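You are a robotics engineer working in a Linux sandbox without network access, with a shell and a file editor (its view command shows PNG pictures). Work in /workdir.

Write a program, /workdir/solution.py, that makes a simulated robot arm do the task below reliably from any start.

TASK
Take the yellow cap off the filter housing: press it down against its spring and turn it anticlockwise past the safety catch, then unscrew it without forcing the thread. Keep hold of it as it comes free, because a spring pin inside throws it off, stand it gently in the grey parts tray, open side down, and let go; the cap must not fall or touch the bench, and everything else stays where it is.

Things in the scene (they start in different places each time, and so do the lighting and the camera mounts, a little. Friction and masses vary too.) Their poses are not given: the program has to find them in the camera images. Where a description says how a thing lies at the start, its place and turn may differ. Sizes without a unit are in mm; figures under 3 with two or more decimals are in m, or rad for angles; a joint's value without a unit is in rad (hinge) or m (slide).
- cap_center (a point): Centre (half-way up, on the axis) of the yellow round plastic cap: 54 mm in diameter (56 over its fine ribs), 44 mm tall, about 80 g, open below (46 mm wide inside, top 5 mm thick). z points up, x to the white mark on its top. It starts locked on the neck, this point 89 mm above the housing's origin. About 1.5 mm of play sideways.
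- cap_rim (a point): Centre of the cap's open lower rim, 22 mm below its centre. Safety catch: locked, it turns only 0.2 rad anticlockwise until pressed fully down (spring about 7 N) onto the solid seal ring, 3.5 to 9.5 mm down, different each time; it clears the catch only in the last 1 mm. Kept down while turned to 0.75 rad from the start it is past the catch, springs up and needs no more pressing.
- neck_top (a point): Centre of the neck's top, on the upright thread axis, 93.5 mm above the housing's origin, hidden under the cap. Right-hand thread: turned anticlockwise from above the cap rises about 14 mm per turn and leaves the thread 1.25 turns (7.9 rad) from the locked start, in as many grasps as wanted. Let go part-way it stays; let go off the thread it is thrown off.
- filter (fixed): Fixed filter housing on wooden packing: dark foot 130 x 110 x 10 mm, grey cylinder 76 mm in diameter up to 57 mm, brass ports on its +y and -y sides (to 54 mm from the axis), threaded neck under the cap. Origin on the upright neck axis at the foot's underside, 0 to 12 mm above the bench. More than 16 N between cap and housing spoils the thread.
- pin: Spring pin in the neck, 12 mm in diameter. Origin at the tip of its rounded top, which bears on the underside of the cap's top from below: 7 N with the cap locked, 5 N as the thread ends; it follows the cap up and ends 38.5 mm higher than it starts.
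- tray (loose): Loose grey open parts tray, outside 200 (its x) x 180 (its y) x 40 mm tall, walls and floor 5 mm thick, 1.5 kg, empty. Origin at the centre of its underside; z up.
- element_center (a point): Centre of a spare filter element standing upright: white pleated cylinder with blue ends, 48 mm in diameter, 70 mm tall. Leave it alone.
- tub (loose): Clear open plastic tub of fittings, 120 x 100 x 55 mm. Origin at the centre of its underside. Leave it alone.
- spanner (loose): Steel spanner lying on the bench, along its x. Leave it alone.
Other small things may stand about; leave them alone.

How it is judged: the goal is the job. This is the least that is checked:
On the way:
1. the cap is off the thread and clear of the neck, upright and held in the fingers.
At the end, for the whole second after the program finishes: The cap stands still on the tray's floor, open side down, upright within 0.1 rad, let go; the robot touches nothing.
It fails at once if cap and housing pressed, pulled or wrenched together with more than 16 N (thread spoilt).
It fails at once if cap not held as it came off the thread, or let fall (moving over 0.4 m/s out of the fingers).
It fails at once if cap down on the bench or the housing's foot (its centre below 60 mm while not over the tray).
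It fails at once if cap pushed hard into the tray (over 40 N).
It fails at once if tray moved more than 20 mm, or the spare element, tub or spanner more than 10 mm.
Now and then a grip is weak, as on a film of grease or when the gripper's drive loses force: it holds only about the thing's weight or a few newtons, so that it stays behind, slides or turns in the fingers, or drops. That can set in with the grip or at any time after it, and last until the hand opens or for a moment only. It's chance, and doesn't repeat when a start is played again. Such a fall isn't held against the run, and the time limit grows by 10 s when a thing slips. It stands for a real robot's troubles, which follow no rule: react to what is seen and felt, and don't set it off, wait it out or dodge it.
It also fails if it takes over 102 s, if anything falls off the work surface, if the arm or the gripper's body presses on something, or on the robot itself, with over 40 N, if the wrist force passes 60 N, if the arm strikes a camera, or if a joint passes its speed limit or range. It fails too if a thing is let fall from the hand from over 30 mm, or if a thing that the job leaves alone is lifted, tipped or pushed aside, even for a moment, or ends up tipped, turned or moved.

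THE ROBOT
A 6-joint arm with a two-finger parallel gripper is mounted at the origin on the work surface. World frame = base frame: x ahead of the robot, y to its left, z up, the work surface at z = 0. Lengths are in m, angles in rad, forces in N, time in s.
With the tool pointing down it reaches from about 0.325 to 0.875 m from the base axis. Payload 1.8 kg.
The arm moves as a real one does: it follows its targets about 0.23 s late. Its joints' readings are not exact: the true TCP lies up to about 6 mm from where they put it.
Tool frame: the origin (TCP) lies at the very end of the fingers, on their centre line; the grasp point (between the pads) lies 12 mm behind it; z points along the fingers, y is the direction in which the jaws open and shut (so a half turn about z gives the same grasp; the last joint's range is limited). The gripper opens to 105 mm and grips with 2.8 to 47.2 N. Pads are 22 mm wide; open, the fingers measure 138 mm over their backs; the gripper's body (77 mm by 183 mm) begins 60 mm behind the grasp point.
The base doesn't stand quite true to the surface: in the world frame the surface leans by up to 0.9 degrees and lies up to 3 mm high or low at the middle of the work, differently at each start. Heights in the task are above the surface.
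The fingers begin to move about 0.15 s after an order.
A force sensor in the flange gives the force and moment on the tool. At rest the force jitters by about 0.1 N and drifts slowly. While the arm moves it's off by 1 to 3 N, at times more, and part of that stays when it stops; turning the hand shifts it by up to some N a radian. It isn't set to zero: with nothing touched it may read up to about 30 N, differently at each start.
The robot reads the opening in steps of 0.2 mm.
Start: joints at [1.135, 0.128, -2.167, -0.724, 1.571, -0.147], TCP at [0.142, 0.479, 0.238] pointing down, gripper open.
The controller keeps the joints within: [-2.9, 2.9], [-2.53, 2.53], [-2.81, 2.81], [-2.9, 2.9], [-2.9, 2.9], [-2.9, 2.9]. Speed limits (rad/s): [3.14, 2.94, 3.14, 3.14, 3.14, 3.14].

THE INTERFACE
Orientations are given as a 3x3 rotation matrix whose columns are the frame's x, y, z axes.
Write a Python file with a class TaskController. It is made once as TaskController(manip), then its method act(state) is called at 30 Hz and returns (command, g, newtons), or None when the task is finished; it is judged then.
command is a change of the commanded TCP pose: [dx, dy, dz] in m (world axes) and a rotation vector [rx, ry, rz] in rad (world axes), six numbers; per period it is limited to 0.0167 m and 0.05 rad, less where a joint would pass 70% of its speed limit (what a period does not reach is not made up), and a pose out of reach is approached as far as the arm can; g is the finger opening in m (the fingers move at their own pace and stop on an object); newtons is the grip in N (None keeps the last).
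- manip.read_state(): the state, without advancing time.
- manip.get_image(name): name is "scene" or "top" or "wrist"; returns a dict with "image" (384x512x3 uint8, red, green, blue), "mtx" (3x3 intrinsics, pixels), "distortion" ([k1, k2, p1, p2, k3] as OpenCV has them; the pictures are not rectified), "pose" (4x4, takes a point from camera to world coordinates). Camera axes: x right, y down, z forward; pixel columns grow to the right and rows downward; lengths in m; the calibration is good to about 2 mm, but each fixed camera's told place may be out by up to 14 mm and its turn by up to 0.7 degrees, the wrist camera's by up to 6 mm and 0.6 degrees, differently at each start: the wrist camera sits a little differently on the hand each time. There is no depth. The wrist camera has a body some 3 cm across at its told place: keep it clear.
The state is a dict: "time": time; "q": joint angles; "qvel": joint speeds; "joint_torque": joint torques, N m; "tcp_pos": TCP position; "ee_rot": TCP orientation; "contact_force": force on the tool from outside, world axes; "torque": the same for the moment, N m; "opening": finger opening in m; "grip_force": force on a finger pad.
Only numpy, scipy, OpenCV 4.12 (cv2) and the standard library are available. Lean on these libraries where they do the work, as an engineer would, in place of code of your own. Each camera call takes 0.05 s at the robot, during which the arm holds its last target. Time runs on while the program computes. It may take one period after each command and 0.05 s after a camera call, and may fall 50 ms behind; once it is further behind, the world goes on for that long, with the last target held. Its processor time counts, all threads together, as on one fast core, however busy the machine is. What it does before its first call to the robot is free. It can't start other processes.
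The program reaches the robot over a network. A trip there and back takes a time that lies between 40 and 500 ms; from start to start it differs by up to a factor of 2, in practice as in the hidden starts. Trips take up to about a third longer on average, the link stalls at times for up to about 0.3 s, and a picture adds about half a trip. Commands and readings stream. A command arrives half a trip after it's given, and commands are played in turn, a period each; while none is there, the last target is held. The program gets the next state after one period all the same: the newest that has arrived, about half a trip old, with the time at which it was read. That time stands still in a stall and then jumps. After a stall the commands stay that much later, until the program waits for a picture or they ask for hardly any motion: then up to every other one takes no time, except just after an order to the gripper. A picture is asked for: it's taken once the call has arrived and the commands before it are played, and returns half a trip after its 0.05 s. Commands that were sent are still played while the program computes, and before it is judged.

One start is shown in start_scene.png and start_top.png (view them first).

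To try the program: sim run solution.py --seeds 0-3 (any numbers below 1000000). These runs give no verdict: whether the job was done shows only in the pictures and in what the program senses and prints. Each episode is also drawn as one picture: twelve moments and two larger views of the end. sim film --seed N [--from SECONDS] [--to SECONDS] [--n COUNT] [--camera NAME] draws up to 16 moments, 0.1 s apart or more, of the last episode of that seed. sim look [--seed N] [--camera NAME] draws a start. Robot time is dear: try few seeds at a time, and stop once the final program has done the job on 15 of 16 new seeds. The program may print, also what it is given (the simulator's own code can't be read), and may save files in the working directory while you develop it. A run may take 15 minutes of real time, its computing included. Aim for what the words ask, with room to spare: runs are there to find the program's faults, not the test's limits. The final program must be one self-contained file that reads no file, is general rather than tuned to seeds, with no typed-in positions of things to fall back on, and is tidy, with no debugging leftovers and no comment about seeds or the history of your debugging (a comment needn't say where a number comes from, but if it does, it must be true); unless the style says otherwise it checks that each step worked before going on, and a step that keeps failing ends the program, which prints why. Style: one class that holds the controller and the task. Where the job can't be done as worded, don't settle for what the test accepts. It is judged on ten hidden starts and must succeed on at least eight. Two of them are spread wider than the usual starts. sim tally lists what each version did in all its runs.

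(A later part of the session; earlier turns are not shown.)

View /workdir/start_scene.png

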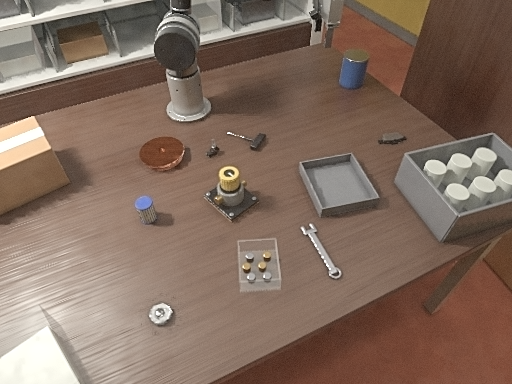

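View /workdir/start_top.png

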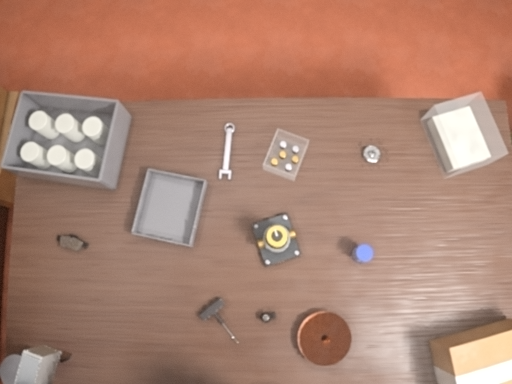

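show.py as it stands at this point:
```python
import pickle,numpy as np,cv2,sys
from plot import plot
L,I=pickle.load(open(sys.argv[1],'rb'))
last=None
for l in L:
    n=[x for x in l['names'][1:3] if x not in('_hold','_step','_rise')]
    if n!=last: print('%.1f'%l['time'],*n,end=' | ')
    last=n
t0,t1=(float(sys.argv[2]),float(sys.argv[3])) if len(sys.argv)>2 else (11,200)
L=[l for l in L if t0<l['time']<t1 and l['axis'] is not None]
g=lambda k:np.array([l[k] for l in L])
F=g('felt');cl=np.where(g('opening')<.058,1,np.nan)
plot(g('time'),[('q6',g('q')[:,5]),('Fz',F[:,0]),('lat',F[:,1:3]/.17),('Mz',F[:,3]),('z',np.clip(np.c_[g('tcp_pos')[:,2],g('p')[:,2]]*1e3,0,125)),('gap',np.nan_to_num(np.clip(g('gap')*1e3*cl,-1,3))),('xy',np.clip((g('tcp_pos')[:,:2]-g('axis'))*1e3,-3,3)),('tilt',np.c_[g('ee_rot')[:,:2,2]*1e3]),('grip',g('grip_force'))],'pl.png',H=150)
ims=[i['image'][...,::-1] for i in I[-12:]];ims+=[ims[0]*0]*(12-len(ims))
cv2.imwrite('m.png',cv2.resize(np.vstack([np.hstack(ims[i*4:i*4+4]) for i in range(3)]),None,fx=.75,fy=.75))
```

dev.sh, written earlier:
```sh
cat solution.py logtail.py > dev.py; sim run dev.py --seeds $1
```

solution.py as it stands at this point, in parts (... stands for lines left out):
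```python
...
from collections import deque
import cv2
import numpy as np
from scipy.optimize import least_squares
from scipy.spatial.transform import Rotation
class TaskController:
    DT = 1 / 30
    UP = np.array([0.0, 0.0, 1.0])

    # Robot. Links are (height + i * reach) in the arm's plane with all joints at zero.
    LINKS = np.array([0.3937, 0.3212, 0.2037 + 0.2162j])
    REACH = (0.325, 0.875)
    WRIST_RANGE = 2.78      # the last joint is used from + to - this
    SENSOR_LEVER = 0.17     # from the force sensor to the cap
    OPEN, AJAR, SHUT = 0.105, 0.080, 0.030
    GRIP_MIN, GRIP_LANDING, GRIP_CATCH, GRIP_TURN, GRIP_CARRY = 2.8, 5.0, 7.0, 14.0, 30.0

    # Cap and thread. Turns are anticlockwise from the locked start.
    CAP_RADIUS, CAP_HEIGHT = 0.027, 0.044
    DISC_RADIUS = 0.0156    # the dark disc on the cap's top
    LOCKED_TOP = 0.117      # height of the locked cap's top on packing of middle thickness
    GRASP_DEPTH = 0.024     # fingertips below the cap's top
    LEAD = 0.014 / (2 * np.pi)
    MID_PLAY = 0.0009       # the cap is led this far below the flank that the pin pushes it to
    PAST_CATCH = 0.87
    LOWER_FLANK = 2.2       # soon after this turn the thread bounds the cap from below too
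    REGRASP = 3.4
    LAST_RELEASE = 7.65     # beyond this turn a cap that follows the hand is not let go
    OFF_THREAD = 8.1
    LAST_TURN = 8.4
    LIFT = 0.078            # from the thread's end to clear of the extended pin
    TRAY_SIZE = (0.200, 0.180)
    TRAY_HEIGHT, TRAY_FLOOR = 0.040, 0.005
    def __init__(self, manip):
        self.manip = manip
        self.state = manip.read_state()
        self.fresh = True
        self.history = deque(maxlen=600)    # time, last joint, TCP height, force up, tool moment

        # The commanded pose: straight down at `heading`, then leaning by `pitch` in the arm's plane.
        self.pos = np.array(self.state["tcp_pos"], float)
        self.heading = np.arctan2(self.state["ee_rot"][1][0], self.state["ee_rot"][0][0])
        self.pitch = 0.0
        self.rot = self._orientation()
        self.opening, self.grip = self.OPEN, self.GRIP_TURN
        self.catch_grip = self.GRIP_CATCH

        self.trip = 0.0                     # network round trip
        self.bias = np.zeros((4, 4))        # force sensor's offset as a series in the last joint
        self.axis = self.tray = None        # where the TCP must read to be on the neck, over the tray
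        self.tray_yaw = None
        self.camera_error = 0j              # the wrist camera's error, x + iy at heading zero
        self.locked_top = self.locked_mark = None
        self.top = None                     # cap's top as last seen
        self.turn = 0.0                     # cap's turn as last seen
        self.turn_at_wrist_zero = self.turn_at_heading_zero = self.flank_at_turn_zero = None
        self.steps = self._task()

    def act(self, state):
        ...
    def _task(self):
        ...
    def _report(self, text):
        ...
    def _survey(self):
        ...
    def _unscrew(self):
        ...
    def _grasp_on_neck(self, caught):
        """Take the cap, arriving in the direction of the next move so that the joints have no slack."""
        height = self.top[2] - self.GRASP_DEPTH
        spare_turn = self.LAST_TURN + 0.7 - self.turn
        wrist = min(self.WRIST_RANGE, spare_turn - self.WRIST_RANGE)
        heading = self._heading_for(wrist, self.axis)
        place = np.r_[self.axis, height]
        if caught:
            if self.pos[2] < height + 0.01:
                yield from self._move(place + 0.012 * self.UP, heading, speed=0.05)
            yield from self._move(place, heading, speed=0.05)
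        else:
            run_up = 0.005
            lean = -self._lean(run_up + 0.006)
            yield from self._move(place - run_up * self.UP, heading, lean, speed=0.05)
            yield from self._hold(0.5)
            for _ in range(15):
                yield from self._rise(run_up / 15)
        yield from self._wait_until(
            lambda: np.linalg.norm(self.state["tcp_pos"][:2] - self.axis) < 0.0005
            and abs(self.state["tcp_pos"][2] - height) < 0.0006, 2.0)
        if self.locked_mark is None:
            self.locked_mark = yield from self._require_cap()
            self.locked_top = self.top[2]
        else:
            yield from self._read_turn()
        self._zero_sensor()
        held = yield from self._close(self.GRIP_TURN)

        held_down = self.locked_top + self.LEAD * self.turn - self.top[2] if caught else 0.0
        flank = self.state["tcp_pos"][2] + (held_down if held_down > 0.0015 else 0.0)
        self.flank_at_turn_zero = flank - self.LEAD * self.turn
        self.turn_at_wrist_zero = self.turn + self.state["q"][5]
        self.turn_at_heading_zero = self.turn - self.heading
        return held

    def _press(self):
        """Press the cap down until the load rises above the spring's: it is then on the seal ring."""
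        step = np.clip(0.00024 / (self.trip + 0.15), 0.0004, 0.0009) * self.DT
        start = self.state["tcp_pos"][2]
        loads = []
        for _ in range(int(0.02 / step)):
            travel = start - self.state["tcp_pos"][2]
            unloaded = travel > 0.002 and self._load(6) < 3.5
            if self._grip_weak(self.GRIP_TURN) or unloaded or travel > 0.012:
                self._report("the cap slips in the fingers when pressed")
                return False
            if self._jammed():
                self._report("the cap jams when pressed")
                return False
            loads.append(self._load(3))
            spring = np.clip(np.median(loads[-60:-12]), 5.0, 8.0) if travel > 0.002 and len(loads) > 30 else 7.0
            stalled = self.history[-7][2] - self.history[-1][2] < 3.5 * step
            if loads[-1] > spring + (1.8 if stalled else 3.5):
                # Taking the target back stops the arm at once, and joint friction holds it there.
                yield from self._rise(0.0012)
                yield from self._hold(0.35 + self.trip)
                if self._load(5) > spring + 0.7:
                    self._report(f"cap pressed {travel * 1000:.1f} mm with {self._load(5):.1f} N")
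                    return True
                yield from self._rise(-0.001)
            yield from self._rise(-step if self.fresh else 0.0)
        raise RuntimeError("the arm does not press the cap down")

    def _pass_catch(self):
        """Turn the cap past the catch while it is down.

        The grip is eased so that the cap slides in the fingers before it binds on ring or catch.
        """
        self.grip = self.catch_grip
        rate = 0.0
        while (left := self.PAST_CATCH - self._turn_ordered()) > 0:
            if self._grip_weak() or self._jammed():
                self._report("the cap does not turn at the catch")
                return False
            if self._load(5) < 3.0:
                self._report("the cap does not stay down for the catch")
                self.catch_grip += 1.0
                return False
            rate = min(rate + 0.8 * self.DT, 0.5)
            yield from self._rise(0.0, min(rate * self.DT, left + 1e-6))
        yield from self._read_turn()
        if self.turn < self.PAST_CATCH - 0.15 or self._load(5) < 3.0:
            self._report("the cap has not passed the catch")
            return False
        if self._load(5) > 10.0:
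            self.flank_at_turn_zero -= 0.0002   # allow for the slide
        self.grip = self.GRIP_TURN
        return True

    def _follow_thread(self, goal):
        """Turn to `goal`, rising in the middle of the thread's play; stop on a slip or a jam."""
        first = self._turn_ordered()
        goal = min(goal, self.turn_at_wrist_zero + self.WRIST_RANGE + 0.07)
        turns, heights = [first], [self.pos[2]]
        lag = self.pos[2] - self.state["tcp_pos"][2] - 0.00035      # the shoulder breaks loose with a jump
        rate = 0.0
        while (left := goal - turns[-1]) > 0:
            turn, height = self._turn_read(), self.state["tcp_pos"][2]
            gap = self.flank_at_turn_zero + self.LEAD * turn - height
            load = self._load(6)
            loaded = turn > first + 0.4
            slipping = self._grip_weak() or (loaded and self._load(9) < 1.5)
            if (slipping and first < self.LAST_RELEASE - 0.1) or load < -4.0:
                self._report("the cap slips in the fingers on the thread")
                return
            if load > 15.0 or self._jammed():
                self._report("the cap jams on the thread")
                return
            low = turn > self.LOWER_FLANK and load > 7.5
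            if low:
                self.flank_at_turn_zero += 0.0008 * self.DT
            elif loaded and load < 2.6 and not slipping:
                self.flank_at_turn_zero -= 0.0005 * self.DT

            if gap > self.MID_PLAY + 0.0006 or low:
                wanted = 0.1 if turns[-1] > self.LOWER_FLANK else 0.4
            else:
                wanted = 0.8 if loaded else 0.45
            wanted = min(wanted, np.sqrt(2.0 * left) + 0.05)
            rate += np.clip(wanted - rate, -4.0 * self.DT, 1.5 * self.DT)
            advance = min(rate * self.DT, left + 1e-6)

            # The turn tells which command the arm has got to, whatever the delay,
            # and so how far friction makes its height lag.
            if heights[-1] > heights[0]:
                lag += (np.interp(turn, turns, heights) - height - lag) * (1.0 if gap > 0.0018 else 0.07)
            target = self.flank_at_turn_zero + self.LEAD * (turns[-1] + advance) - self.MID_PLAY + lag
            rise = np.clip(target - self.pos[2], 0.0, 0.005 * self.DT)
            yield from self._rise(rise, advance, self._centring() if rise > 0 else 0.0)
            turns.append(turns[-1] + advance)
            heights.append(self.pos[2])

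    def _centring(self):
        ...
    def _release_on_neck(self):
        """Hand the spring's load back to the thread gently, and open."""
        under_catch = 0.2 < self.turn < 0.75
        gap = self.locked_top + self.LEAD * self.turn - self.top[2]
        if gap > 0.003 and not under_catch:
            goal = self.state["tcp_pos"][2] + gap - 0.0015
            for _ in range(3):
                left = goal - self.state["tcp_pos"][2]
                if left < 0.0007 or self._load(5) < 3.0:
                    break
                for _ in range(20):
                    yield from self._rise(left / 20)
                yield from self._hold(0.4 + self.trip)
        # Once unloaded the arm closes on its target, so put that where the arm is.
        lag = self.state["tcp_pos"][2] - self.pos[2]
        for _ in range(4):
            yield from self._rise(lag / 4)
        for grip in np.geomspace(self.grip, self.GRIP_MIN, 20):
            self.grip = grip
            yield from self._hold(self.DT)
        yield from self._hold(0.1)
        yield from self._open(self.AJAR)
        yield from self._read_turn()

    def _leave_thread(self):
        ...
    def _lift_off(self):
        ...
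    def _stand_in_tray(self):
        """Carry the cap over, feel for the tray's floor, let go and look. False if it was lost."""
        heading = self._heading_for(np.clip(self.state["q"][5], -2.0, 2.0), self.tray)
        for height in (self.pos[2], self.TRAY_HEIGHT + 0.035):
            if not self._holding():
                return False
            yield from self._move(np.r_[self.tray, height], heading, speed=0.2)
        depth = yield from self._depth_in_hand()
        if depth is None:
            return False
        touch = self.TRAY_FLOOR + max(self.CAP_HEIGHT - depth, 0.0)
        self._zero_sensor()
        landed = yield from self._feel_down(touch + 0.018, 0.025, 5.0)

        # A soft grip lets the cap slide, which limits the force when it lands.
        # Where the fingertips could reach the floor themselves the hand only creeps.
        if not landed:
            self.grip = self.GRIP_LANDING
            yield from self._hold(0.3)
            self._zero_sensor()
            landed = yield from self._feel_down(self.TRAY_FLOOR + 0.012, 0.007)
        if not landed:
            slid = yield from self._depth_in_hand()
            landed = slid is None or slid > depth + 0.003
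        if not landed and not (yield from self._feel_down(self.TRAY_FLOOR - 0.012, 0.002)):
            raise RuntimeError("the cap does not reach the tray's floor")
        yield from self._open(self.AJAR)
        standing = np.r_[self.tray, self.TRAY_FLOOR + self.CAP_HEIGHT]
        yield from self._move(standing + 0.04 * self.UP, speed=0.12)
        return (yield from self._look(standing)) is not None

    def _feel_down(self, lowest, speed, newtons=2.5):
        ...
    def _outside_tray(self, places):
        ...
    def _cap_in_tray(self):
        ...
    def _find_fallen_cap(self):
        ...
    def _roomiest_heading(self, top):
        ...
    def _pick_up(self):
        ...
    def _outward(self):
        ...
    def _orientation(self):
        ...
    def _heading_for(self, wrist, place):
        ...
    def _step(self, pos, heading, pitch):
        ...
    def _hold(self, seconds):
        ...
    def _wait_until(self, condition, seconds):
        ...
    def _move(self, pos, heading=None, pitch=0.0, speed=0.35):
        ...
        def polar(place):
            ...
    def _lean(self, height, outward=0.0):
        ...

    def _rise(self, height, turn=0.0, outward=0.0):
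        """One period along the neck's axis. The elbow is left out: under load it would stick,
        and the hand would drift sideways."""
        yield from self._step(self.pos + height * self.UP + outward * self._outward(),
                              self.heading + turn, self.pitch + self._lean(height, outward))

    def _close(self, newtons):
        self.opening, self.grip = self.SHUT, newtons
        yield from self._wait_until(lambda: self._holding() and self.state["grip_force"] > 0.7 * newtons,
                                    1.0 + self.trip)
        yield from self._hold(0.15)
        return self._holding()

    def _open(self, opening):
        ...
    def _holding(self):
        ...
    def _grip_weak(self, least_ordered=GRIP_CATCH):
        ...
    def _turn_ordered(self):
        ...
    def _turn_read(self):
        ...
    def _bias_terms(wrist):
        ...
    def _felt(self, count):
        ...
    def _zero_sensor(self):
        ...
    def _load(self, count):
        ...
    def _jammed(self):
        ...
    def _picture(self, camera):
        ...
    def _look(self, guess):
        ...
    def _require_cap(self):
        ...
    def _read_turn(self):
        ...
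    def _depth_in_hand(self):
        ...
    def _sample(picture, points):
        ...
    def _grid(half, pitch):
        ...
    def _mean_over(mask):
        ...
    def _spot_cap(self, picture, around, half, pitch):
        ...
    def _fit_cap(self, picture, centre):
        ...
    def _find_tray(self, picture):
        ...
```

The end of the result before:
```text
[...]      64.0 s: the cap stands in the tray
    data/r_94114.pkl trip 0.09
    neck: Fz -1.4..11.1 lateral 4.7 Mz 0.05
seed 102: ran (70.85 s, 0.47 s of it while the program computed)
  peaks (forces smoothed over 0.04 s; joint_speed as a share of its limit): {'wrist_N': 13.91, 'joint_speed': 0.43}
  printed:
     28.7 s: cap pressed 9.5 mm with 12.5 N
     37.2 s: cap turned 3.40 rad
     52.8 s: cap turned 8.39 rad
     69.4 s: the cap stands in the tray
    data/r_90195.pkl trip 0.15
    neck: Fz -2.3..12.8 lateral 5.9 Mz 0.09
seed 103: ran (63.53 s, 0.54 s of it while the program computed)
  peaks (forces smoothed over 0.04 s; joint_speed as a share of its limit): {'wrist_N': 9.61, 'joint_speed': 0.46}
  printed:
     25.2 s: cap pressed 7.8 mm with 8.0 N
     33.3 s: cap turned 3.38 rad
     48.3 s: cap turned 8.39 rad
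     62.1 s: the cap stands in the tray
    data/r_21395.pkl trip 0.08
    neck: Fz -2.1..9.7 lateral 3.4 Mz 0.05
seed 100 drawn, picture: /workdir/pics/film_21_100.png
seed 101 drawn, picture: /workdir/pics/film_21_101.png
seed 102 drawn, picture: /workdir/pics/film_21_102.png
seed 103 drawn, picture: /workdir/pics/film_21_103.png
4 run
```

```bash
cd /workdir; python3 show.py data/r_105415.pkl 24 37; python3 - <<'E'
import pickle,numpy as np,sys
sys.path.insert(0,'.')
from solution import TaskController as T
L,I=pickle.load(open('data/r_105415.pkl','rb'))
c=T.__new__(T)
print()
for im in I[4:10]:
    s=im['st'];p,_=c._spot_cap(im,s['tcp_pos']+[0,0,.024],.05,.0015);t,m=c._fit_cap(im,p);print(s['time'],t[2],t[2]-s['tcp_pos'][2],m)
for l in L:
    if 28.2<l['time']<33 and int(round(l['time']*30))%3==0: print('%.2f gap %.2f z %.2f cmd %.2f Fz %.1f grip %.1f'%(l['time'],l['gap']*1e3,l['tcp_pos'][2]*1e3,l['p'][2]*1e3,l['felt'][0],l['grip_force']),l['names'][2])
E
```

View /workdir/pl.png

```text
0.0 _survey _move | 3.9 _survey | 4.3 _survey _require_cap | 4.7 _survey _move | 6.8 _survey _require_cap | 7.2 _survey _move | 9.3 _survey _require_cap | 9.7 _survey _move | 11.8 _survey _require_cap | 12.2 _unscrew _grasp_on_neck | 15.3 _unscrew _press | 26.2 _unscrew _pass_catch | 28.7 _unscrew _follow_thread | 30.6 _unscrew _read_turn | 30.9 _unscrew _release_on_neck | 32.9 _unscrew _grasp_on_neck | 37.4 _unscrew _follow_thread | 40.8 _unscrew _read_turn | 41.2 _unscrew _release_on_neck | 43.1 _unscrew _grasp_on_neck | 48.0 _unscrew _follow_thread | 55.2 _unscrew _read_turn | 55.6 _lift_off | 57.4 _lift_off _move | 58.7 _stand_in_tray _move | 61.7 _stand_in_tray _depth_in_hand | 62.1 _stand_in_tray _feel_down | 64.1 _stand_in_tray | 64.4 _stand_in_tray _feel_down | 67.2 _stand_in_tray _open | 67.7 _stand_in_tray _move | 68.7 _stand_in_tray _look | 69.1 | 
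12.4667 0.11546877619200308 -0.003504791248864561 -0.5439525338662894
14.5083 0.11493251287548881 0.023490848324407856 -0.5501200615104832
28.95 0.11631344985012228 0.03274138817515715 0.34366208483974986
31.2083 0.11892574608719611 0.03115628943625076 0.9427285755239146
33.2 0.11863817376544908 0.03050895107466406 0.9479878883487608
36.7583 0.11837301226416302 0.02383294403943395 0.9233085593610159
28.21 gap 9.28 z 83.56 cmd 83.90 Fz 5.6 grip 7.0 _pass_catch
28.31 gap 9.38 z 83.57 cmd 83.90 Fz 6.0 grip 7.0 _pass_catch
28.41 gap 9.49 z 83.57 cmd 83.90 Fz 5.2 grip 7.0 _pass_catch
28.51 gap 9.59 z 83.57 cmd 83.90 Fz 5.2 grip 7.0 _pass_catch
28.61 gap 9.68 z 83.57 cmd 83.90 Fz 6.0 grip 7.0 _pass_catch
31.31 gap 6.85 z 87.77 cmd 87.77 Fz -23.4 grip 14.0 _release_on_neck
31.41 gap 6.84 z 87.77 cmd 87.77 Fz -23.1 grip 14.0 _release_on_neck
31.51 gap 6.84 z 87.78 cmd 87.77 Fz -23.3 grip 14.0 _release_on_neck
31.61 gap 6.78 z 87.83 cmd 87.77 Fz -18.2 grip 10.8 _release_on_neck
31.71 gap 6.73 z 87.88 cmd 87.77 Fz -15.7 grip 8.4 _release_on_neck
31.81 gap 6.36 z 88.26 cmd 87.77 Fz -11.6 grip 6.5 _release_on_neck
31.91 gap 5.78 z 88.84 cmd 87.77 Fz -8.8 grip 5.1 _release_on_neck
32.01 gap 5.92 z 88.70 cmd 87.77 Fz -3.5 grip 3.9 _release_on_neck
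32.11 gap 6.03 z 88.59 cmd 87.77 Fz -0.7 grip 3.0 _release_on_neck
32.21 gap 6.10 z 88.52 cmd 87.77 Fz 1.3 grip 2.8 _release_on_neck
32.31 gap 6.15 z 88.47 cmd 87.77 Fz 2.8 grip 2.8 _release_on_neck
32.41 gap 6.28 z 88.34 cmd 87.77 Fz 0.9 grip 0.3 _release_on_neck
32.51 gap 6.77 z 87.85 cmd 87.77 Fz -0.2 grip 0.0 _release_on_neck
32.61 gap 7.06 z 87.56 cmd 87.77 Fz -0.4 grip 0.0 _release_on_neck
32.71 gap 7.07 z 87.55 cmd 87.77 Fz -0.2 grip 0.0 _release_on_neck
32.81 gap 7.06 z 87.55 cmd 87.77 Fz -0.2 grip 0.0 _release_on_neck
32.91 gap 7.07 z 87.55 cmd 87.77 Fz -0.1 grip 0.0 _release_on_neck
```

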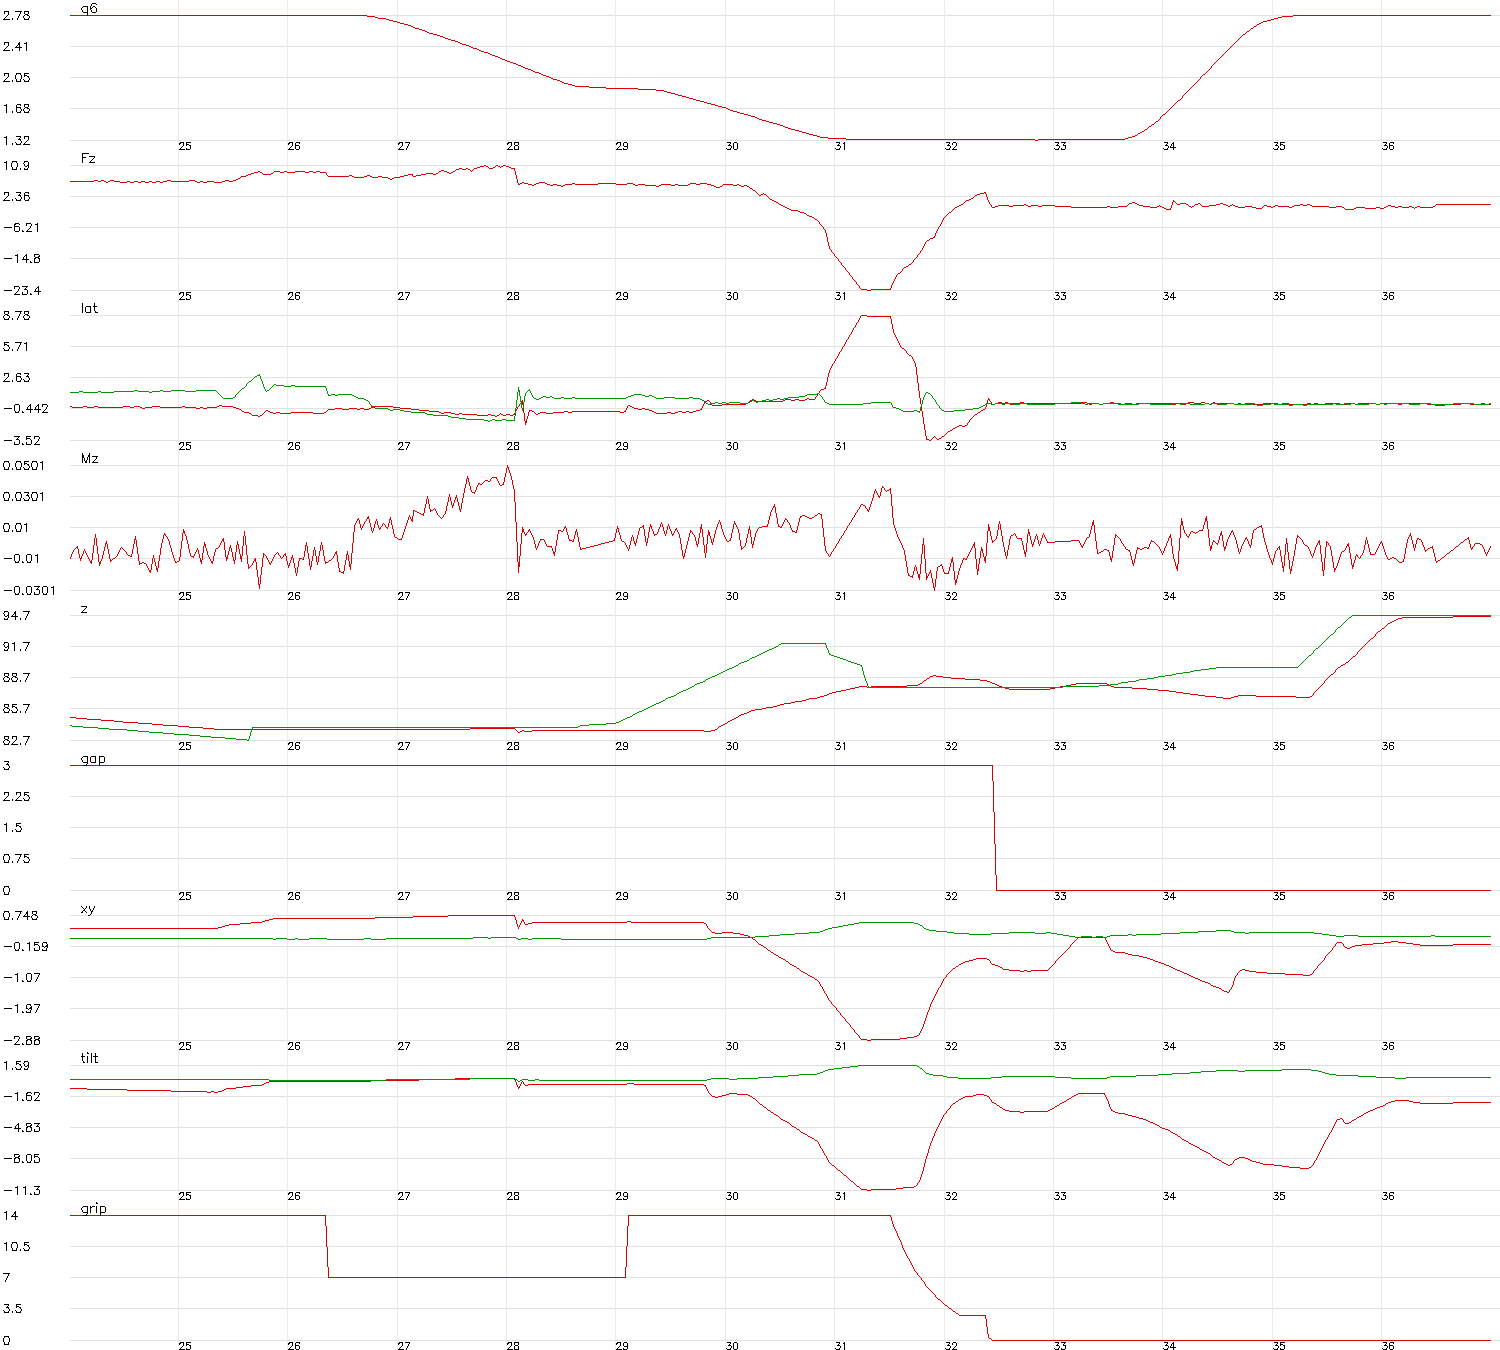

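```bash
cd /workdir; python3 - <<'E'
s=open('solution.py').read()
def rep(a,b):
    global s
    assert s.count(a)==1,a
    s=s.replace(a,b)
rep("2.8, 5.0, 7.0, 14.0, 30.0","2.8, 5.0, 8.0, 14.0, 30.0")
rep("0.00024 / (self.trip + 0.15), 0.0004, 0.0009","0.0002 / (self.trip + 0.15), 0.0004, 0.00085")
rep("        self.turn = 0.0                     # cap's turn as last seen\n","        self.turn = 0.0                     # cap's turn as last seen\n        self.grasped_depth = None           # cap's top above the fingertips when it was grasped\n")
rep("        self._zero_sensor()\n        held = yield from self._close(self.GRIP_TURN)\n","        self.grasped_depth = self.top[2] - self.state[\"tcp_pos\"][2]\n        self._zero_sensor()\n        held = yield from self._close(self.GRIP_TURN)\n")
rep('''        if self._load(5) > 10.0:
''','''        if self.top[2] - self.state["tcp_pos"][2] > self.grasped_depth + 0.0015:
            self._report("the cap has slid up in the fingers")
            return False
        if self._load(5) > 10.0:
''')
rep("# allow for the slide","# allow for a slide too small to see")
rep('''        rate = 0.0
        while (left := goal - turns[-1]) > 0:
''','''        rate, loaded = 0.0, self._load(5) > 3.0
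        while (left := goal - turns[-1]) > 0:
''')
rep('''            loaded = turn > first + 0.4
            slipping = self._grip_weak() or (loaded and self._load(9) < 1.5)
            if (slipping and first < self.LAST_RELEASE - 0.1) or load < -4.0:
                self._report("the cap slips in the fingers on the thread")
                return
            if load > 15.0 or self._jammed():
                self._report("the cap jams on the thread")
                return
''','''            loaded = loaded or turn > first + 0.4
            slipping = self._grip_weak() or (loaded and (self._load(3) < 0.8 or self._load(9) < 1.5))
            if (slipping and first < self.LAST_RELEASE - 0.1) or self._load(3) < -3.0:
                self._report("the cap slips in the fingers on the thread")
                if load < 3.0 and turn < self.LAST_RELEASE - 0.5:
                    self.grip = self.GRIP_MIN       # so that the fingers cannot pull on the thread
                yield from self._park()
                return
            if load > 15.0 or self._jammed():
                self._report("the cap jams on the thread")
                yield from self._park()
                return
''')
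rep('''        # Once unloaded the arm closes on its target, so put that where the arm is.
        lag = self.state["tcp_pos"][2] - self.pos[2]
        for _ in range(4):
            yield from self._rise(lag / 4)
''','''        yield from self._park()
''')
rep('''    def _close(self, newtons):''','''    def _park(self):
        """Put the target height where the arm is: once unloaded, it would close on the old one."""
        yield from self._rise(self.state["tcp_pos"][2] - self.pos[2])

    def _close(self, newtons):''')
open('solution.py','w').write(s)
E
mk(){ (cat solution.py logtail.py; echo "FAULTS=$2; DROP=$3"; cat inj.py) > $1; }
mk injA.py "[(1.15,0.1,'grease'),(7.7,None,'grease')]" False
mk injB.py "[(2.4,0.1,'grease')]" False
sh dev.sh 100;  sim run injA.py --seeds 101;  sim run injB.py --seeds 103
```

```text
seed 100: ran (66.32 s, 0.45 s of it while the program computed)
  peaks (forces smoothed over 0.04 s; joint_speed as a share of its limit): {'wrist_N': 12.31, 'joint_speed': 0.43}
  printed:
     27.4 s: cap pressed 7.7 mm with 7.9 N
     35.8 s: cap turned 3.39 rad
     51.4 s: cap turned 8.42 rad
     64.9 s: the cap stands in the tray
    data/r_105415.pkl trip 0.14
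    neck: Fz -2.8..12.4 lateral 3.5 Mz 0.07
seed 100 drawn, picture: /workdir/pics/film_22_100.png
1 run
seed 101: ran (80.2 s, 0.62 s of it while the program computed)
  peaks (forces smoothed over 0.04 s; joint_speed as a share of its limit): {'wrist_N': 10.9, 'joint_speed': 0.43}
  printed:
     27.8 s: cap pressed 9.4 mm with 8.6 N
    inject (1.15, 0.1, 'grease') 31.2667
     31.5 s: the cap slips in the fingers on the thread
     32.2 s: cap turned 1.23 rad
     42.1 s: cap turned 3.40 rad
    inject (7.7, None, 'grease') 54.6167
     55.1 s: the cap slips in the fingers on the thread
     55.7 s: cap turned 7.72 rad
     65.7 s: cap turned 8.38 rad
     78.8 s: the cap stands in the tray
    data/r_94114.pkl trip 0.09
    neck: Fz -1.9..10.0 lateral 4.0 Mz 0.05
seed 101 drawn, picture: /workdir/pics/film_23_101.png
1 run
seed 103: ran (95.3 s, 0.53 s of it while the program computed)
  peaks (forces smoothed over 0.04 s; joint_speed as a share of its limit): {'wrist_N': 10.94, 'joint_speed': 0.46}
  printed:
     25.7 s: cap pressed 7.8 mm with 8.4 N
     26.6 s: the cap does not turn at the catch
     27.2 s: cap turned 0.21 rad
     45.0 s: cap pressed 8.2 mm with 10.7 N
     48.3 s: the cap jams on the thread
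     48.9 s: cap turned 1.22 rad
    inject (2.4, 0.1, 'grease') 57.9083
     58.1 s: the cap slips in the fingers on the thread
     58.7 s: cap turned 2.53 rad
     67.1 s: cap turned 3.39 rad
     80.1 s: cap turned 8.40 rad
     93.9 s: the cap stands in the tray
    data/r_21395.pkl trip 0.08
    neck: Fz -7.7..11.4 lateral 8.2 Mz 0.47
seed 103 drawn, picture: /workdir/pics/film_24_103.png
1 run
```

```bash
cd /workdir; python3 show.py data/r_21395.pkl 20 52; python3 - <<'E'
import pickle,numpy as np,sys
sys.path.insert(0,'.')
from solution import TaskController as T
L,I=pickle.load(open('data/r_21395.pkl','rb'))
c=T.__new__(T)
print()
for im in I[4:13]:
    s=im['st'];p,_=c._spot_cap(im,s['tcp_pos']+[0,0,.024],.05,.0015);t,m=c._fit_cap(im,p);print(s['time'],t[2],t[2]-s['tcp_pos'][2],m)
for l in L:
    if 24.6<l['time']<27.3 or 47.7<l['time']<48.7: print('%.2f q6 %.3f z %.2f cmd %.2f grip %.1f'%(l['time'],2.78-l['q'][5],l['tcp_pos'][2]*1e3,l['p'][2]*1e3,l['grip_force']),l['felt'].round(2),l['names'][2])
E
```

View /workdir/pl.png

```text
0.0 _survey _move | 3.7 _survey | 4.1 _survey _require_cap | 4.5 _survey _move | 6.6 _survey _require_cap | 7.0 _survey _move | 9.0 _survey _require_cap | 9.4 _survey _move | 11.5 _survey _require_cap | 11.9 _unscrew _grasp_on_neck | 14.6 _unscrew _press | 25.7 _unscrew _pass_catch | 26.6 _unscrew _read_turn | 27.0 _unscrew _release_on_neck | 28.8 _unscrew _grasp_on_neck | 32.0 _unscrew _press | 45.0 _unscrew _pass_catch | 47.1 _unscrew _follow_thread | 48.3 _unscrew _read_turn | 48.7 _unscrew _release_on_neck | 51.6 _unscrew _grasp_on_neck | 55.7 _unscrew _follow_thread | 58.2 _unscrew _read_turn | 58.6 _unscrew _release_on_neck | 60.3 _unscrew _grasp_on_neck | 64.5 _unscrew _follow_thread | 66.5 _unscrew _read_turn | 66.9 _unscrew _release_on_neck | 68.7 _unscrew _grasp_on_neck | 72.4 _unscrew _follow_thread | 79.6 _unscrew _read_turn | 80.0 _lift_off | 81.6 _lift_off _move | 82.9 _stand_in_tray _stand_in_tray | 93.7 | 
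12.0417 0.11076530154407596 -0.004132120171948292 0.42456735583341454
13.9083 0.11078845614686245 0.02402390359375034 0.419777460270195
27.2167 0.1103677546828931 0.03156426576044094 0.6327951191310681
28.95 0.11117929797176938 0.032641620396087354 0.604953704044755
31.4083 0.11115733441751866 0.024037294539170695 0.5927253527364866
47.3 0.10416306531598327 0.025020752752889328 1.2748420620768812
48.9083 0.10645511040923344 0.02528716670482596 1.640942289360947
51.775 0.11297443629811427 0.028307511344239603 1.6261878255425455
55.1417 0.11241541258649027 0.02349911190694856 1.605761130290053
24.61 q6 0.000 z 79.36 cmd 78.39 grip 14.0 [ 6.15 -0.08  0.1  -0.  ] _press
24.64 q6 0.000 z 79.33 cmd 78.37 grip 14.0 [ 5.98 -0.09  0.09 -0.01] _press
24.68 q6 0.000 z 79.30 cmd 78.34 grip 14.0 [ 6.04 -0.09  0.09 -0.01] _press
24.71 q6 0.000 z 79.28 cmd 78.31 grip 14.0 [ 5.92 -0.07  0.1  -0.  ] _press
24.74 q6 0.000 z 79.25 cmd 78.28 grip 14.0 [ 6.17 -0.07  0.1  -0.01] _press
24.77 q6 0.000 z 79.22 cmd 78.25 grip 14.0 [ 5.94 -0.09  0.1  -0.01] _press
24.81 q6 0.000 z 79.19 cmd 78.22 grip 14.0 [ 5.82 -0.09  0.11 -0.01] _press
24.84 q6 0.000 z 79.16 cmd 78.20 grip 14.0 [ 6.16 -0.09  0.1  -0.01] _press
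24.88 q6 0.000 z 79.14 cmd 78.17 grip 14.0 [ 6.38 -0.08  0.1  -0.01] _press
24.91 q6 0.000 z 79.11 cmd 78.14 grip 14.0 [ 6.33 -0.1   0.1   0.01] _press
24.94 q6 0.000 z 79.08 cmd 78.11 grip 14.0 [ 6.17 -0.09  0.1   0.  ] _press
24.98 q6 0.000 z 79.05 cmd 78.08 grip 14.0 [ 6.13 -0.09  0.1  -0.02] _press
25.01 q6 0.000 z 79.02 cmd 78.05 grip 14.0 [ 6.37 -0.09  0.1  -0.01] _press
25.04 q6 0.000 z 78.99 cmd 78.03 grip 14.0 [ 6.3  -0.09  0.1  -0.01] _press
25.07 q6 0.000 z 78.97 cmd 78.00 grip 14.0 [ 6.2  -0.09  0.1  -0.01] _press
25.11 q6 0.000 z 78.96 cmd 77.97 grip 14.0 [ 7.52 -0.14  0.25 -0.01] _press
25.14 q6 0.000 z 78.96 cmd 77.94 grip 14.0 [ 8.09 -0.19  0.34 -0.01] _press
25.18 q6 0.000 z 78.95 cmd 77.91 grip 14.0 [ 8.3  -0.21  0.41 -0.02] _press
25.21 q6 0.000 z 78.95 cmd 79.11 grip 14.0 [ 8.94 -0.24  0.47 -0.  ] _press
25.24 q6 0.000 z 78.94 cmd 79.11 grip 14.0 [ 9.15 -0.26  0.53 -0.01] _press
25.27 q6 0.000 z 78.96 cmd 79.11 grip 14.0 [ 7.71 -0.13  0.18 -0.01] _press
25.31 q6 0.000 z 78.96 cmd 79.11 grip 14.0 [ 7.57 -0.1   0.16 -0.01] _press
25.34 q6 0.000 z 78.95 cmd 79.11 grip 14.0 [ 8.37 -0.15  0.23 -0.01] _press
25.38 q6 0.000 z 78.95 cmd 79.11 grip 14.0 [ 8.51 -0.16  0.28 -0.01] _press
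25.41 q6 0.000 z 78.95 cmd 79.11 grip 14.0 [ 8.45 -0.14  0.23 -0.01] _press
25.43 q6 0.000 z 78.95 cmd 79.11 grip 14.0 [ 8.49 -0.13  0.22 -0.02] _press
25.48 q6 0.000 z 78.95 cmd 79.11 grip 14.0 [ 8.28 -0.14  0.23 -0.02] _press
25.51 q6 0.000 z 78.95 cmd 79.11 grip 14.0 [ 8.57 -0.14  0.24 -0.02] _press
25.53 q6 0.000 z 78.95 cmd 79.11 grip 14.0 [ 8.4  -0.14  0.23 -0.01] _press
25.57 q6 0.000 z 78.95 cmd 79.11 grip 14.0 [ 8.46 -0.14  0.23 -0.02] _press
25.61 q6 0.000 z 78.95 cmd 79.11 grip 14.0 [ 8.2  -0.14  0.23 -0.01] _press
25.64 q6 0.000 z 78.95 cmd 79.11 grip 14.0 [ 8.36 -0.14  0.24 -0.01] _press
25.68 q6 0.000 z 78.95 cmd 79.11 grip 14.0 [ 8.39 -0.14  0.22 -0.01] _pass_catch
25.71 q6 0.000 z 78.95 cmd 79.11 grip 14.0 [ 8.37 -0.14  0.22 -0.  ] _pass_catch
25.74 q6 0.000 z 78.95 cmd 79.11 grip 14.0 [ 8.6  -0.15  0.22 -0.01] _pass_catch
25.77 q6 0.000 z 78.95 cmd 79.11 grip 7.9 [ 7.3  -0.07  0.12 -0.01] _pass_catch
25.81 q6 0.000 z 78.94 cmd 79.11 grip 8.0 [ 7.2  -0.06  0.12 -0.02] _pass_catch
25.84 q6 0.000 z 78.94 cmd 79.11 grip 8.0 [ 6.95 -0.07  0.12 -0.01] _pass_catch
25.85 q6 0.000 z 78.94 cmd 79.11 grip 8.0 [ 7.59 -0.07  0.12 -0.01] _pass_catch
25.85 q6 0.000 z 78.94 cmd 79.11 grip 8.0 [ 7.59 -0.07  0.12 -0.01] _pass_catch
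25.94 q6 0.000 z 78.94 cmd 79.11 grip 8.0 [ 7.34 -0.07  0.12  0.  ] _pass_catch
25.98 q6 0.000 z 78.94 cmd 79.11 grip 8.0 [ 7.32 -0.07  0.12 -0.  ] _pass_catch
26.01 q6 0.000 z 78.95 cmd 79.11 grip 8.0 [ 7.65 -0.07  0.12 -0.01] _pass_catch
26.04 q6 0.002 z 78.95 cmd 79.11 grip 8.0 [ 7.54 -0.06  0.08  0.  ] _pass_catch
26.07 q6 0.004 z 78.95 cmd 79.11 grip 8.0 [ 7.21 -0.07  0.06  0.02] _pass_catch
26.11 q6 0.007 z 78.95 cmd 79.11 grip 8.0 [ 6.79 -0.04  0.04 -0.  ] _pass_catch
26.14 q6 0.011 z 78.78 cmd 79.11 grip 7.9 [ 0.64  0.01 -0.02 -0.02] _pass_catch
26.18 q6 0.016 z 79.01 cmd 79.11 grip 8.0 [ 6.8   0.05 -0.31  0.  ] _pass_catch
26.21 q6 0.021 z 78.91 cmd 79.11 grip 8.0 [6.1  0.07 0.12 0.01] _pass_catch
26.24 q6 0.027 z 78.89 cmd 79.11 grip 8.0 [ 5.27 -0.    0.21  0.01] _pass_catch
26.27 q6 0.034 z 78.90 cmd 79.11 grip 8.0 [ 5.98 -0.04  0.11  0.01] _pass_catch
26.31 q6 0.042 z 78.92 cmd 79.11 grip 8.0 [ 5.43 -0.04  0.01  0.01] _pass_catch
26.34 q6 0.051 z 78.92 cmd 79.11 grip 8.0 [ 5.2  -0.01 -0.02  0.01] _pass_catch
26.38 q6 0.060 z 78.92 cmd 79.11 grip 8.0 [ 6.   -0.   -0.03 -0.  ] _pass_catch
26.41 q6 0.071 z 78.92 cmd 79.11 grip 8.0 [ 5.92 -0.01 -0.01  0.01] _pass_catch
26.44 q6 0.082 z 78.92 cmd 79.11 grip 8.0 [ 5.74 -0.02 -0.02  0.  ] _pass_catch
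26.48 q6 0.094 z 78.92 cmd 79.11 grip 8.0 [ 5.44 -0.03 -0.01  0.01] _pass_catch
26.51 q6 0.107 z 78.90 cmd 79.11 grip 8.0 [ 5.76 -0.24  0.1   0.03] _pass_catch
26.54 q6 0.121 z 78.86 cmd 79.11 grip 8.0 [ 5.65 -0.64  0.24  0.05] _pass_catch
26.57 q6 0.135 z 78.82 cmd 79.11 grip 8.0 [ 5.88 -1.13  0.36  0.11] _pass_catch
26.61 q6 0.149 z 78.82 cmd 79.11 grip 8.0 [ 5.67 -1.36  0.03  0.2 ] _pass_catch
26.64 q6 0.164 z 78.86 cmd 79.11 grip 8.0 [ 3.73 -1.07 -0.41  0.33] _read_turn
26.68 q6 0.179 z 78.90 cmd 79.11 grip 8.0 [ 3.12 -0.91 -0.8   0.44] _read_turn
26.71 q6 0.195 z 78.90 cmd 79.11 grip 8.0 [ 3.97 -0.78 -0.73  0.45] _read_turn
26.74 q6 0.210 z 78.89 cmd 79.11 grip 8.0 [ 3.66 -0.64 -0.62  0.44] _read_turn
26.77 q6 0.227 z 78.87 cmd 79.11 grip 8.0 [ 3.5  -0.56 -0.48  0.46] _read_turn
26.81 q6 0.243 z 78.86 cmd 79.11 grip 8.0 [ 2.87 -0.49 -0.44  0.44] _read_turn
26.84 q6 0.258 z 78.85 cmd 79.11 grip 8.0 [ 1.88 -0.49 -0.43  0.45] _read_turn
26.88 q6 0.271 z 78.84 cmd 79.11 grip 8.0 [ 1.73 -0.49 -0.44  0.45] _read_turn
26.91 q6 0.283 z 78.83 cmd 79.11 grip 8.0 [ 1.28 -0.49 -0.39  0.43] _read_turn
26.94 q6 0.293 z 78.83 cmd 79.11 grip 8.0 [ 1.01 -0.47 -0.45  0.43] _read_turn
26.98 q6 0.301 z 78.83 cmd 79.11 grip 8.0 [ 1.57 -0.48 -0.47  0.46] _read_turn
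27.01 q6 0.308 z 78.84 cmd 79.11 grip 8.0 [ 1.75 -0.48 -0.46  0.47] _read_turn
27.04 q6 0.314 z 78.84 cmd 78.80 grip 8.0 [ 1.35 -0.47 -0.44  0.43] _release_on_neck
27.25 q6 0.331 z 78.75 cmd 78.80 grip 8.0 [ 4.78 -0.22 -0.29  0.38] _release_on_neck
27.28 q6 0.332 z 78.72 cmd 78.80 grip 8.0 [ 5.44 -0.1  -0.28  0.38] _release_on_neck
47.71 q6 0.713 z 79.14 cmd 80.67 grip 14.0 [ 5.76 -0.17 -0.96  0.02] _follow_thread
47.74 q6 0.720 z 79.15 cmd 80.84 grip 14.0 [ 5.96 -0.17 -0.99  0.01] _follow_thread
47.77 q6 0.729 z 79.14 cmd 81.01 grip 14.0 [ 6.04 -0.19 -1.01  0.01] _follow_thread
47.80 q6 0.736 z 79.15 cmd 81.17 grip 14.0 [ 5.58 -0.18 -1.    0.01] _follow_thread
47.84 q6 0.749 z 79.14 cmd 81.34 grip 14.0 [ 6.3  -0.19 -1.05  0.02] _follow_thread
47.88 q6 0.760 z 79.15 cmd 81.51 grip 14.0 [ 5.94 -0.17 -1.07  0.02] _follow_thread
47.91 q6 0.771 z 79.14 cmd 81.67 grip 14.0 [ 6.32 -0.19 -1.08  0.02] _follow_thread
47.94 q6 0.783 z 79.14 cmd 81.84 grip 14.0 [ 5.7  -0.19 -1.1   0.01] _follow_thread
47.98 q6 0.795 z 79.15 cmd 82.01 grip 14.0 [ 5.33 -0.17 -1.16  0.03] _follow_thread
48.01 q6 0.807 z 79.19 cmd 82.17 grip 14.0 [ 6.24 -0.07 -1.24  0.03] _follow_thread
48.04 q6 0.820 z 79.25 cmd 82.34 grip 14.0 [ 5.35 -0.16 -1.23  0.01] _follow_thread
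48.08 q6 0.833 z 79.36 cmd 82.51 grip 14.0 [ 4.79 -0.24 -1.22  0.01] _follow_thread
48.11 q6 0.846 z 79.50 cmd 82.67 grip 14.0 [ 4.64 -0.29 -1.24  0.01] _follow_thread
48.14 q6 0.859 z 79.67 cmd 82.84 grip 14.0 [ 4.7  -0.32 -1.26  0.  ] _follow_thread
48.17 q6 0.872 z 79.83 cmd 83.01 grip 14.0 [ 4.97 -0.32 -1.26  0.  ] _follow_thread
48.21 q6 0.885 z 80.00 cmd 83.17 grip 14.0 [ 4.   -0.3  -1.29  0.  ] _follow_thread
48.24 q6 0.898 z 80.16 cmd 83.34 grip 14.0 [ 3.95 -0.3  -1.31  0.01] _follow_thread
48.27 q6 0.911 z 80.31 cmd 83.51 grip 14.0 [ 4.9  -0.32 -1.33  0.02] _follow_thread
48.31 q6 0.925 z 80.46 cmd 80.46 grip 14.0 [ 4.61 -0.28 -1.34  0.01] _follow_thread
48.34 q6 0.938 z 80.61 cmd 80.46 grip 14.0 [ 4.91 -0.3  -1.34 -0.  ] _read_turn
48.38 q6 0.951 z 80.76 cmd 80.46 grip 14.0 [ 4.59 -0.31 -1.36 -0.  ] _read_turn
48.41 q6 0.965 z 80.91 cmd 80.46 grip 14.0 [ 4.92 -0.29 -1.35  0.  ] _read_turn
48.44 q6 0.978 z 81.05 cmd 80.46 grip 14.0 [ 3.87 -0.33 -1.34  0.01] _read_turn
48.48 q6 0.990 z 81.15 cmd 80.46 grip 14.0 [ 4.   -0.4  -1.32 -0.  ] _read_turn
48.51 q6 1.000 z 81.17 cmd 80.46 grip 14.0 [ 4.55 -0.24 -1.32  0.  ] _read_turn
48.54 q6 1.009 z 81.18 cmd 80.46 grip 14.0 [ 4.85 -0.2  -1.32 -0.  ] _read_turn
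48.58 q6 1.016 z 81.17 cmd 80.46 grip 14.0 [ 4.72 -0.19 -1.29  0.02] _read_turn
48.61 q6 1.022 z 81.17 cmd 80.46 grip 14.0 [ 5.   -0.22 -1.27  0.01] _read_turn
48.64 q6 1.027 z 81.17 cmd 80.46 grip 14.0 [ 5.14 -0.23 -1.26  0.01] _read_turn
48.67 q6 1.031 z 81.17 cmd 80.46 grip 14.0 [ 5.46 -0.23 -1.26  0.01] _read_turn
```

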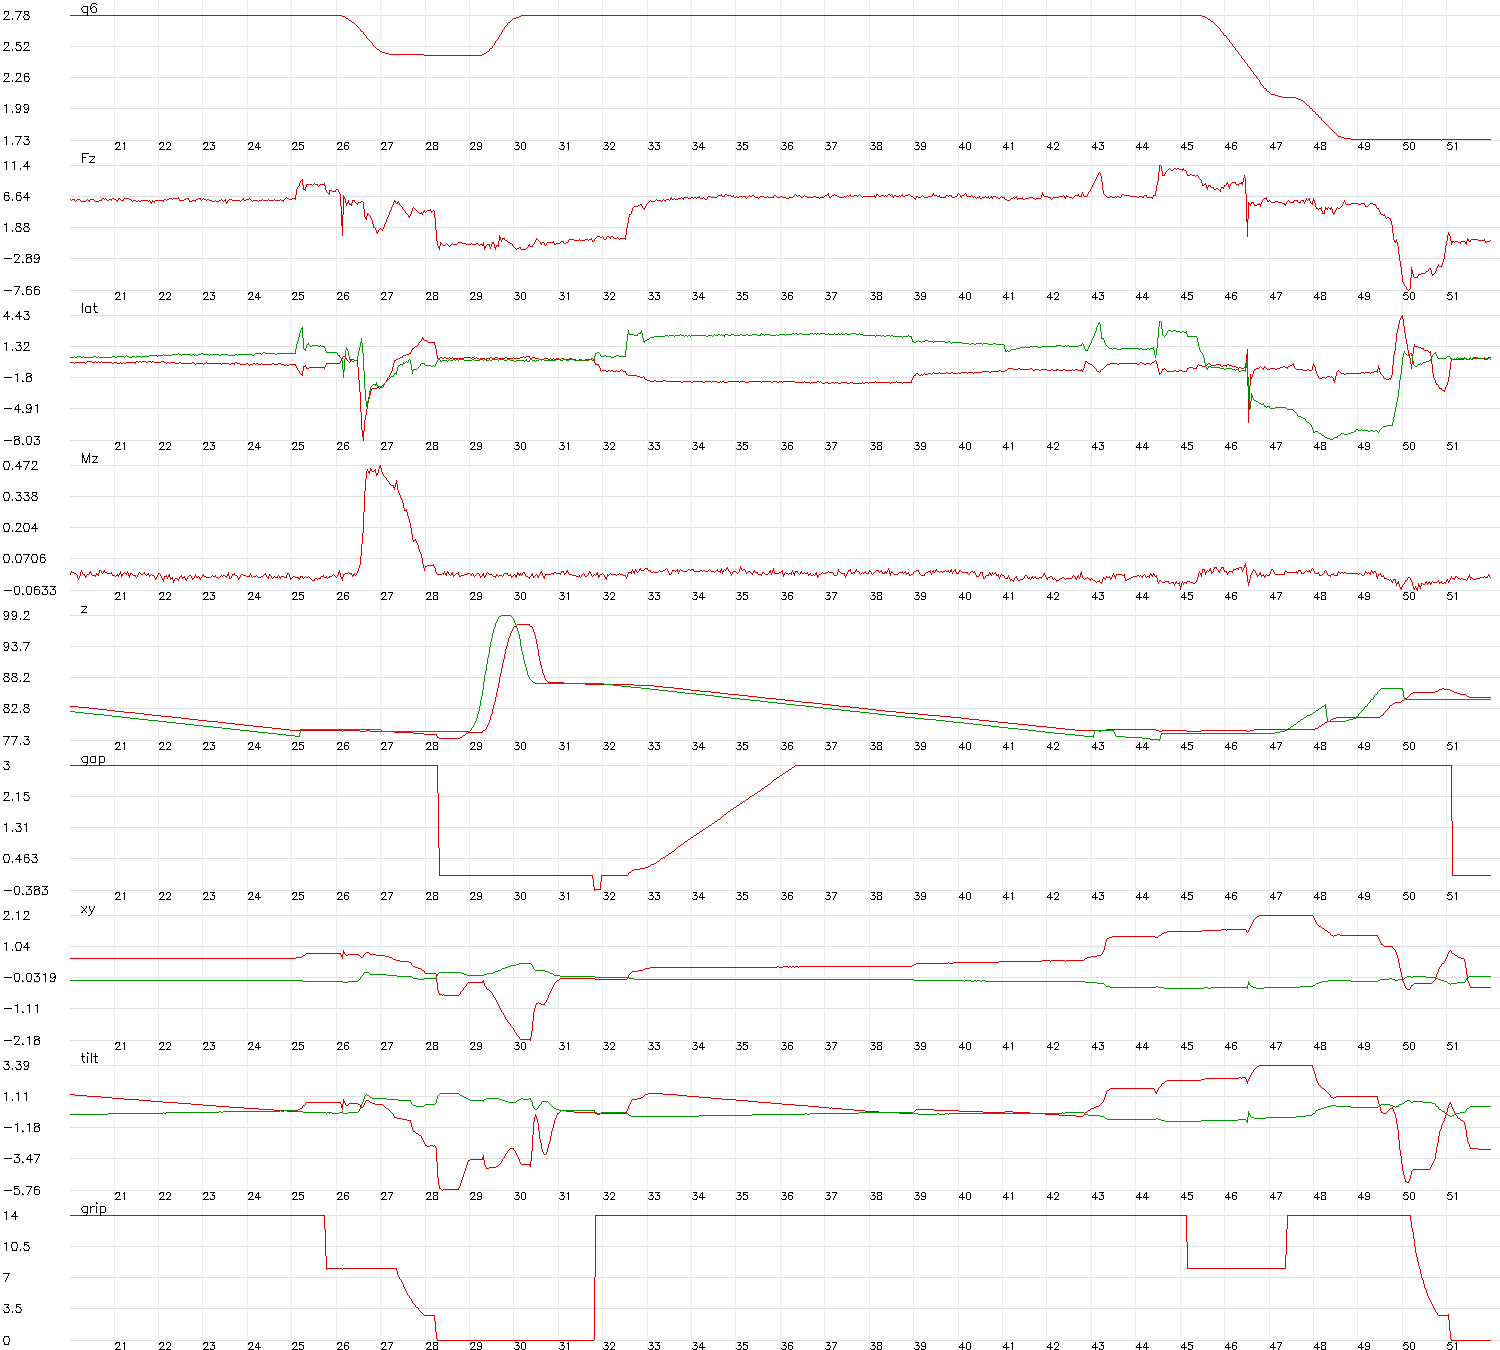

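```bash
cd /workdir; cat > rep.py <<'E'

_B2=TaskController
class TaskController(_B2):
    GRIP_TURN=GRIPV
    def _task(s):
        yield from s._survey()
        yield from s._grasp_on_neck(True)
        ok=yield from s._press()
        if not ok: return
        for i in range(10):
            t0=s.state['time']
            for sg in (1,-1):
                for k in range(36): yield from s._rise(0,sg*.5/30*(.9 if k else .9))
                yield from s._hold(.2)
            f=np.array([l['felt'] for l in s.log if l['time']>t0]); print(i,'Fz %.1f..%.1f lat %.1f Mz %.2f'%(f[:,0].min(),f[:,0].max(),np.hypot(f[:,1],f[:,2]).max()/.17,abs(f[:,3]).max()))
            if abs(f[:,3]).max()>.3: break
E
for g in 8 11; do (cat solution.py logtail.py; echo GRIPV=$g; cat rep.py) > rep$g.py; done; sim run rep8.py --seeds 103; sim run rep11.py --seeds 4
```

```text
seed 103: ran (55.08 s, 0.4 s of it while the program computed)
  peaks (forces smoothed over 0.04 s; joint_speed as a share of its limit): {'wrist_N': 10.8, 'joint_speed': 0.46}
  printed:
     25.7 s: cap pressed 7.8 mm with 9.9 N
    0 Fz 6.9..10.1 lat 3.7 Mz 0.04
    1 Fz 7.1..9.5 lat 1.3 Mz 0.05
    2 Fz 6.9..9.4 lat 1.2 Mz 0.05
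    3 Fz 6.7..8.8 lat 1.2 Mz 0.04
    4 Fz 6.5..9.1 lat 1.2 Mz 0.04
    5 Fz 6.1..8.8 lat 1.1 Mz 0.04
    6 Fz 6.3..8.9 lat 1.1 Mz 0.04
    7 Fz 5.6..8.4 lat 1.0 Mz 0.03
    8 Fz 5.8..8.3 lat 1.1 Mz 0.04
    9 Fz 6.0..8.1 lat 0.9 Mz 0.04
    data/r_21395.pkl trip 0.07
seed 103 drawn, picture: /workdir/pics/film_25_103.png
1 run
seed 4: ran (19.08 s, 0.45 s of it while the program computed)
  peaks (forces smoothed over 0.04 s; joint_speed as a share of its limit): {'wrist_N': 4.31, 'joint_speed': 0.5}
  printed:
     17.7 s: the cap slips in the fingers when pressed
    data/r_104019.pkl trip 0.10
seed 4 drawn, picture: /workdir/pics/film_26_4.png
1 run
```

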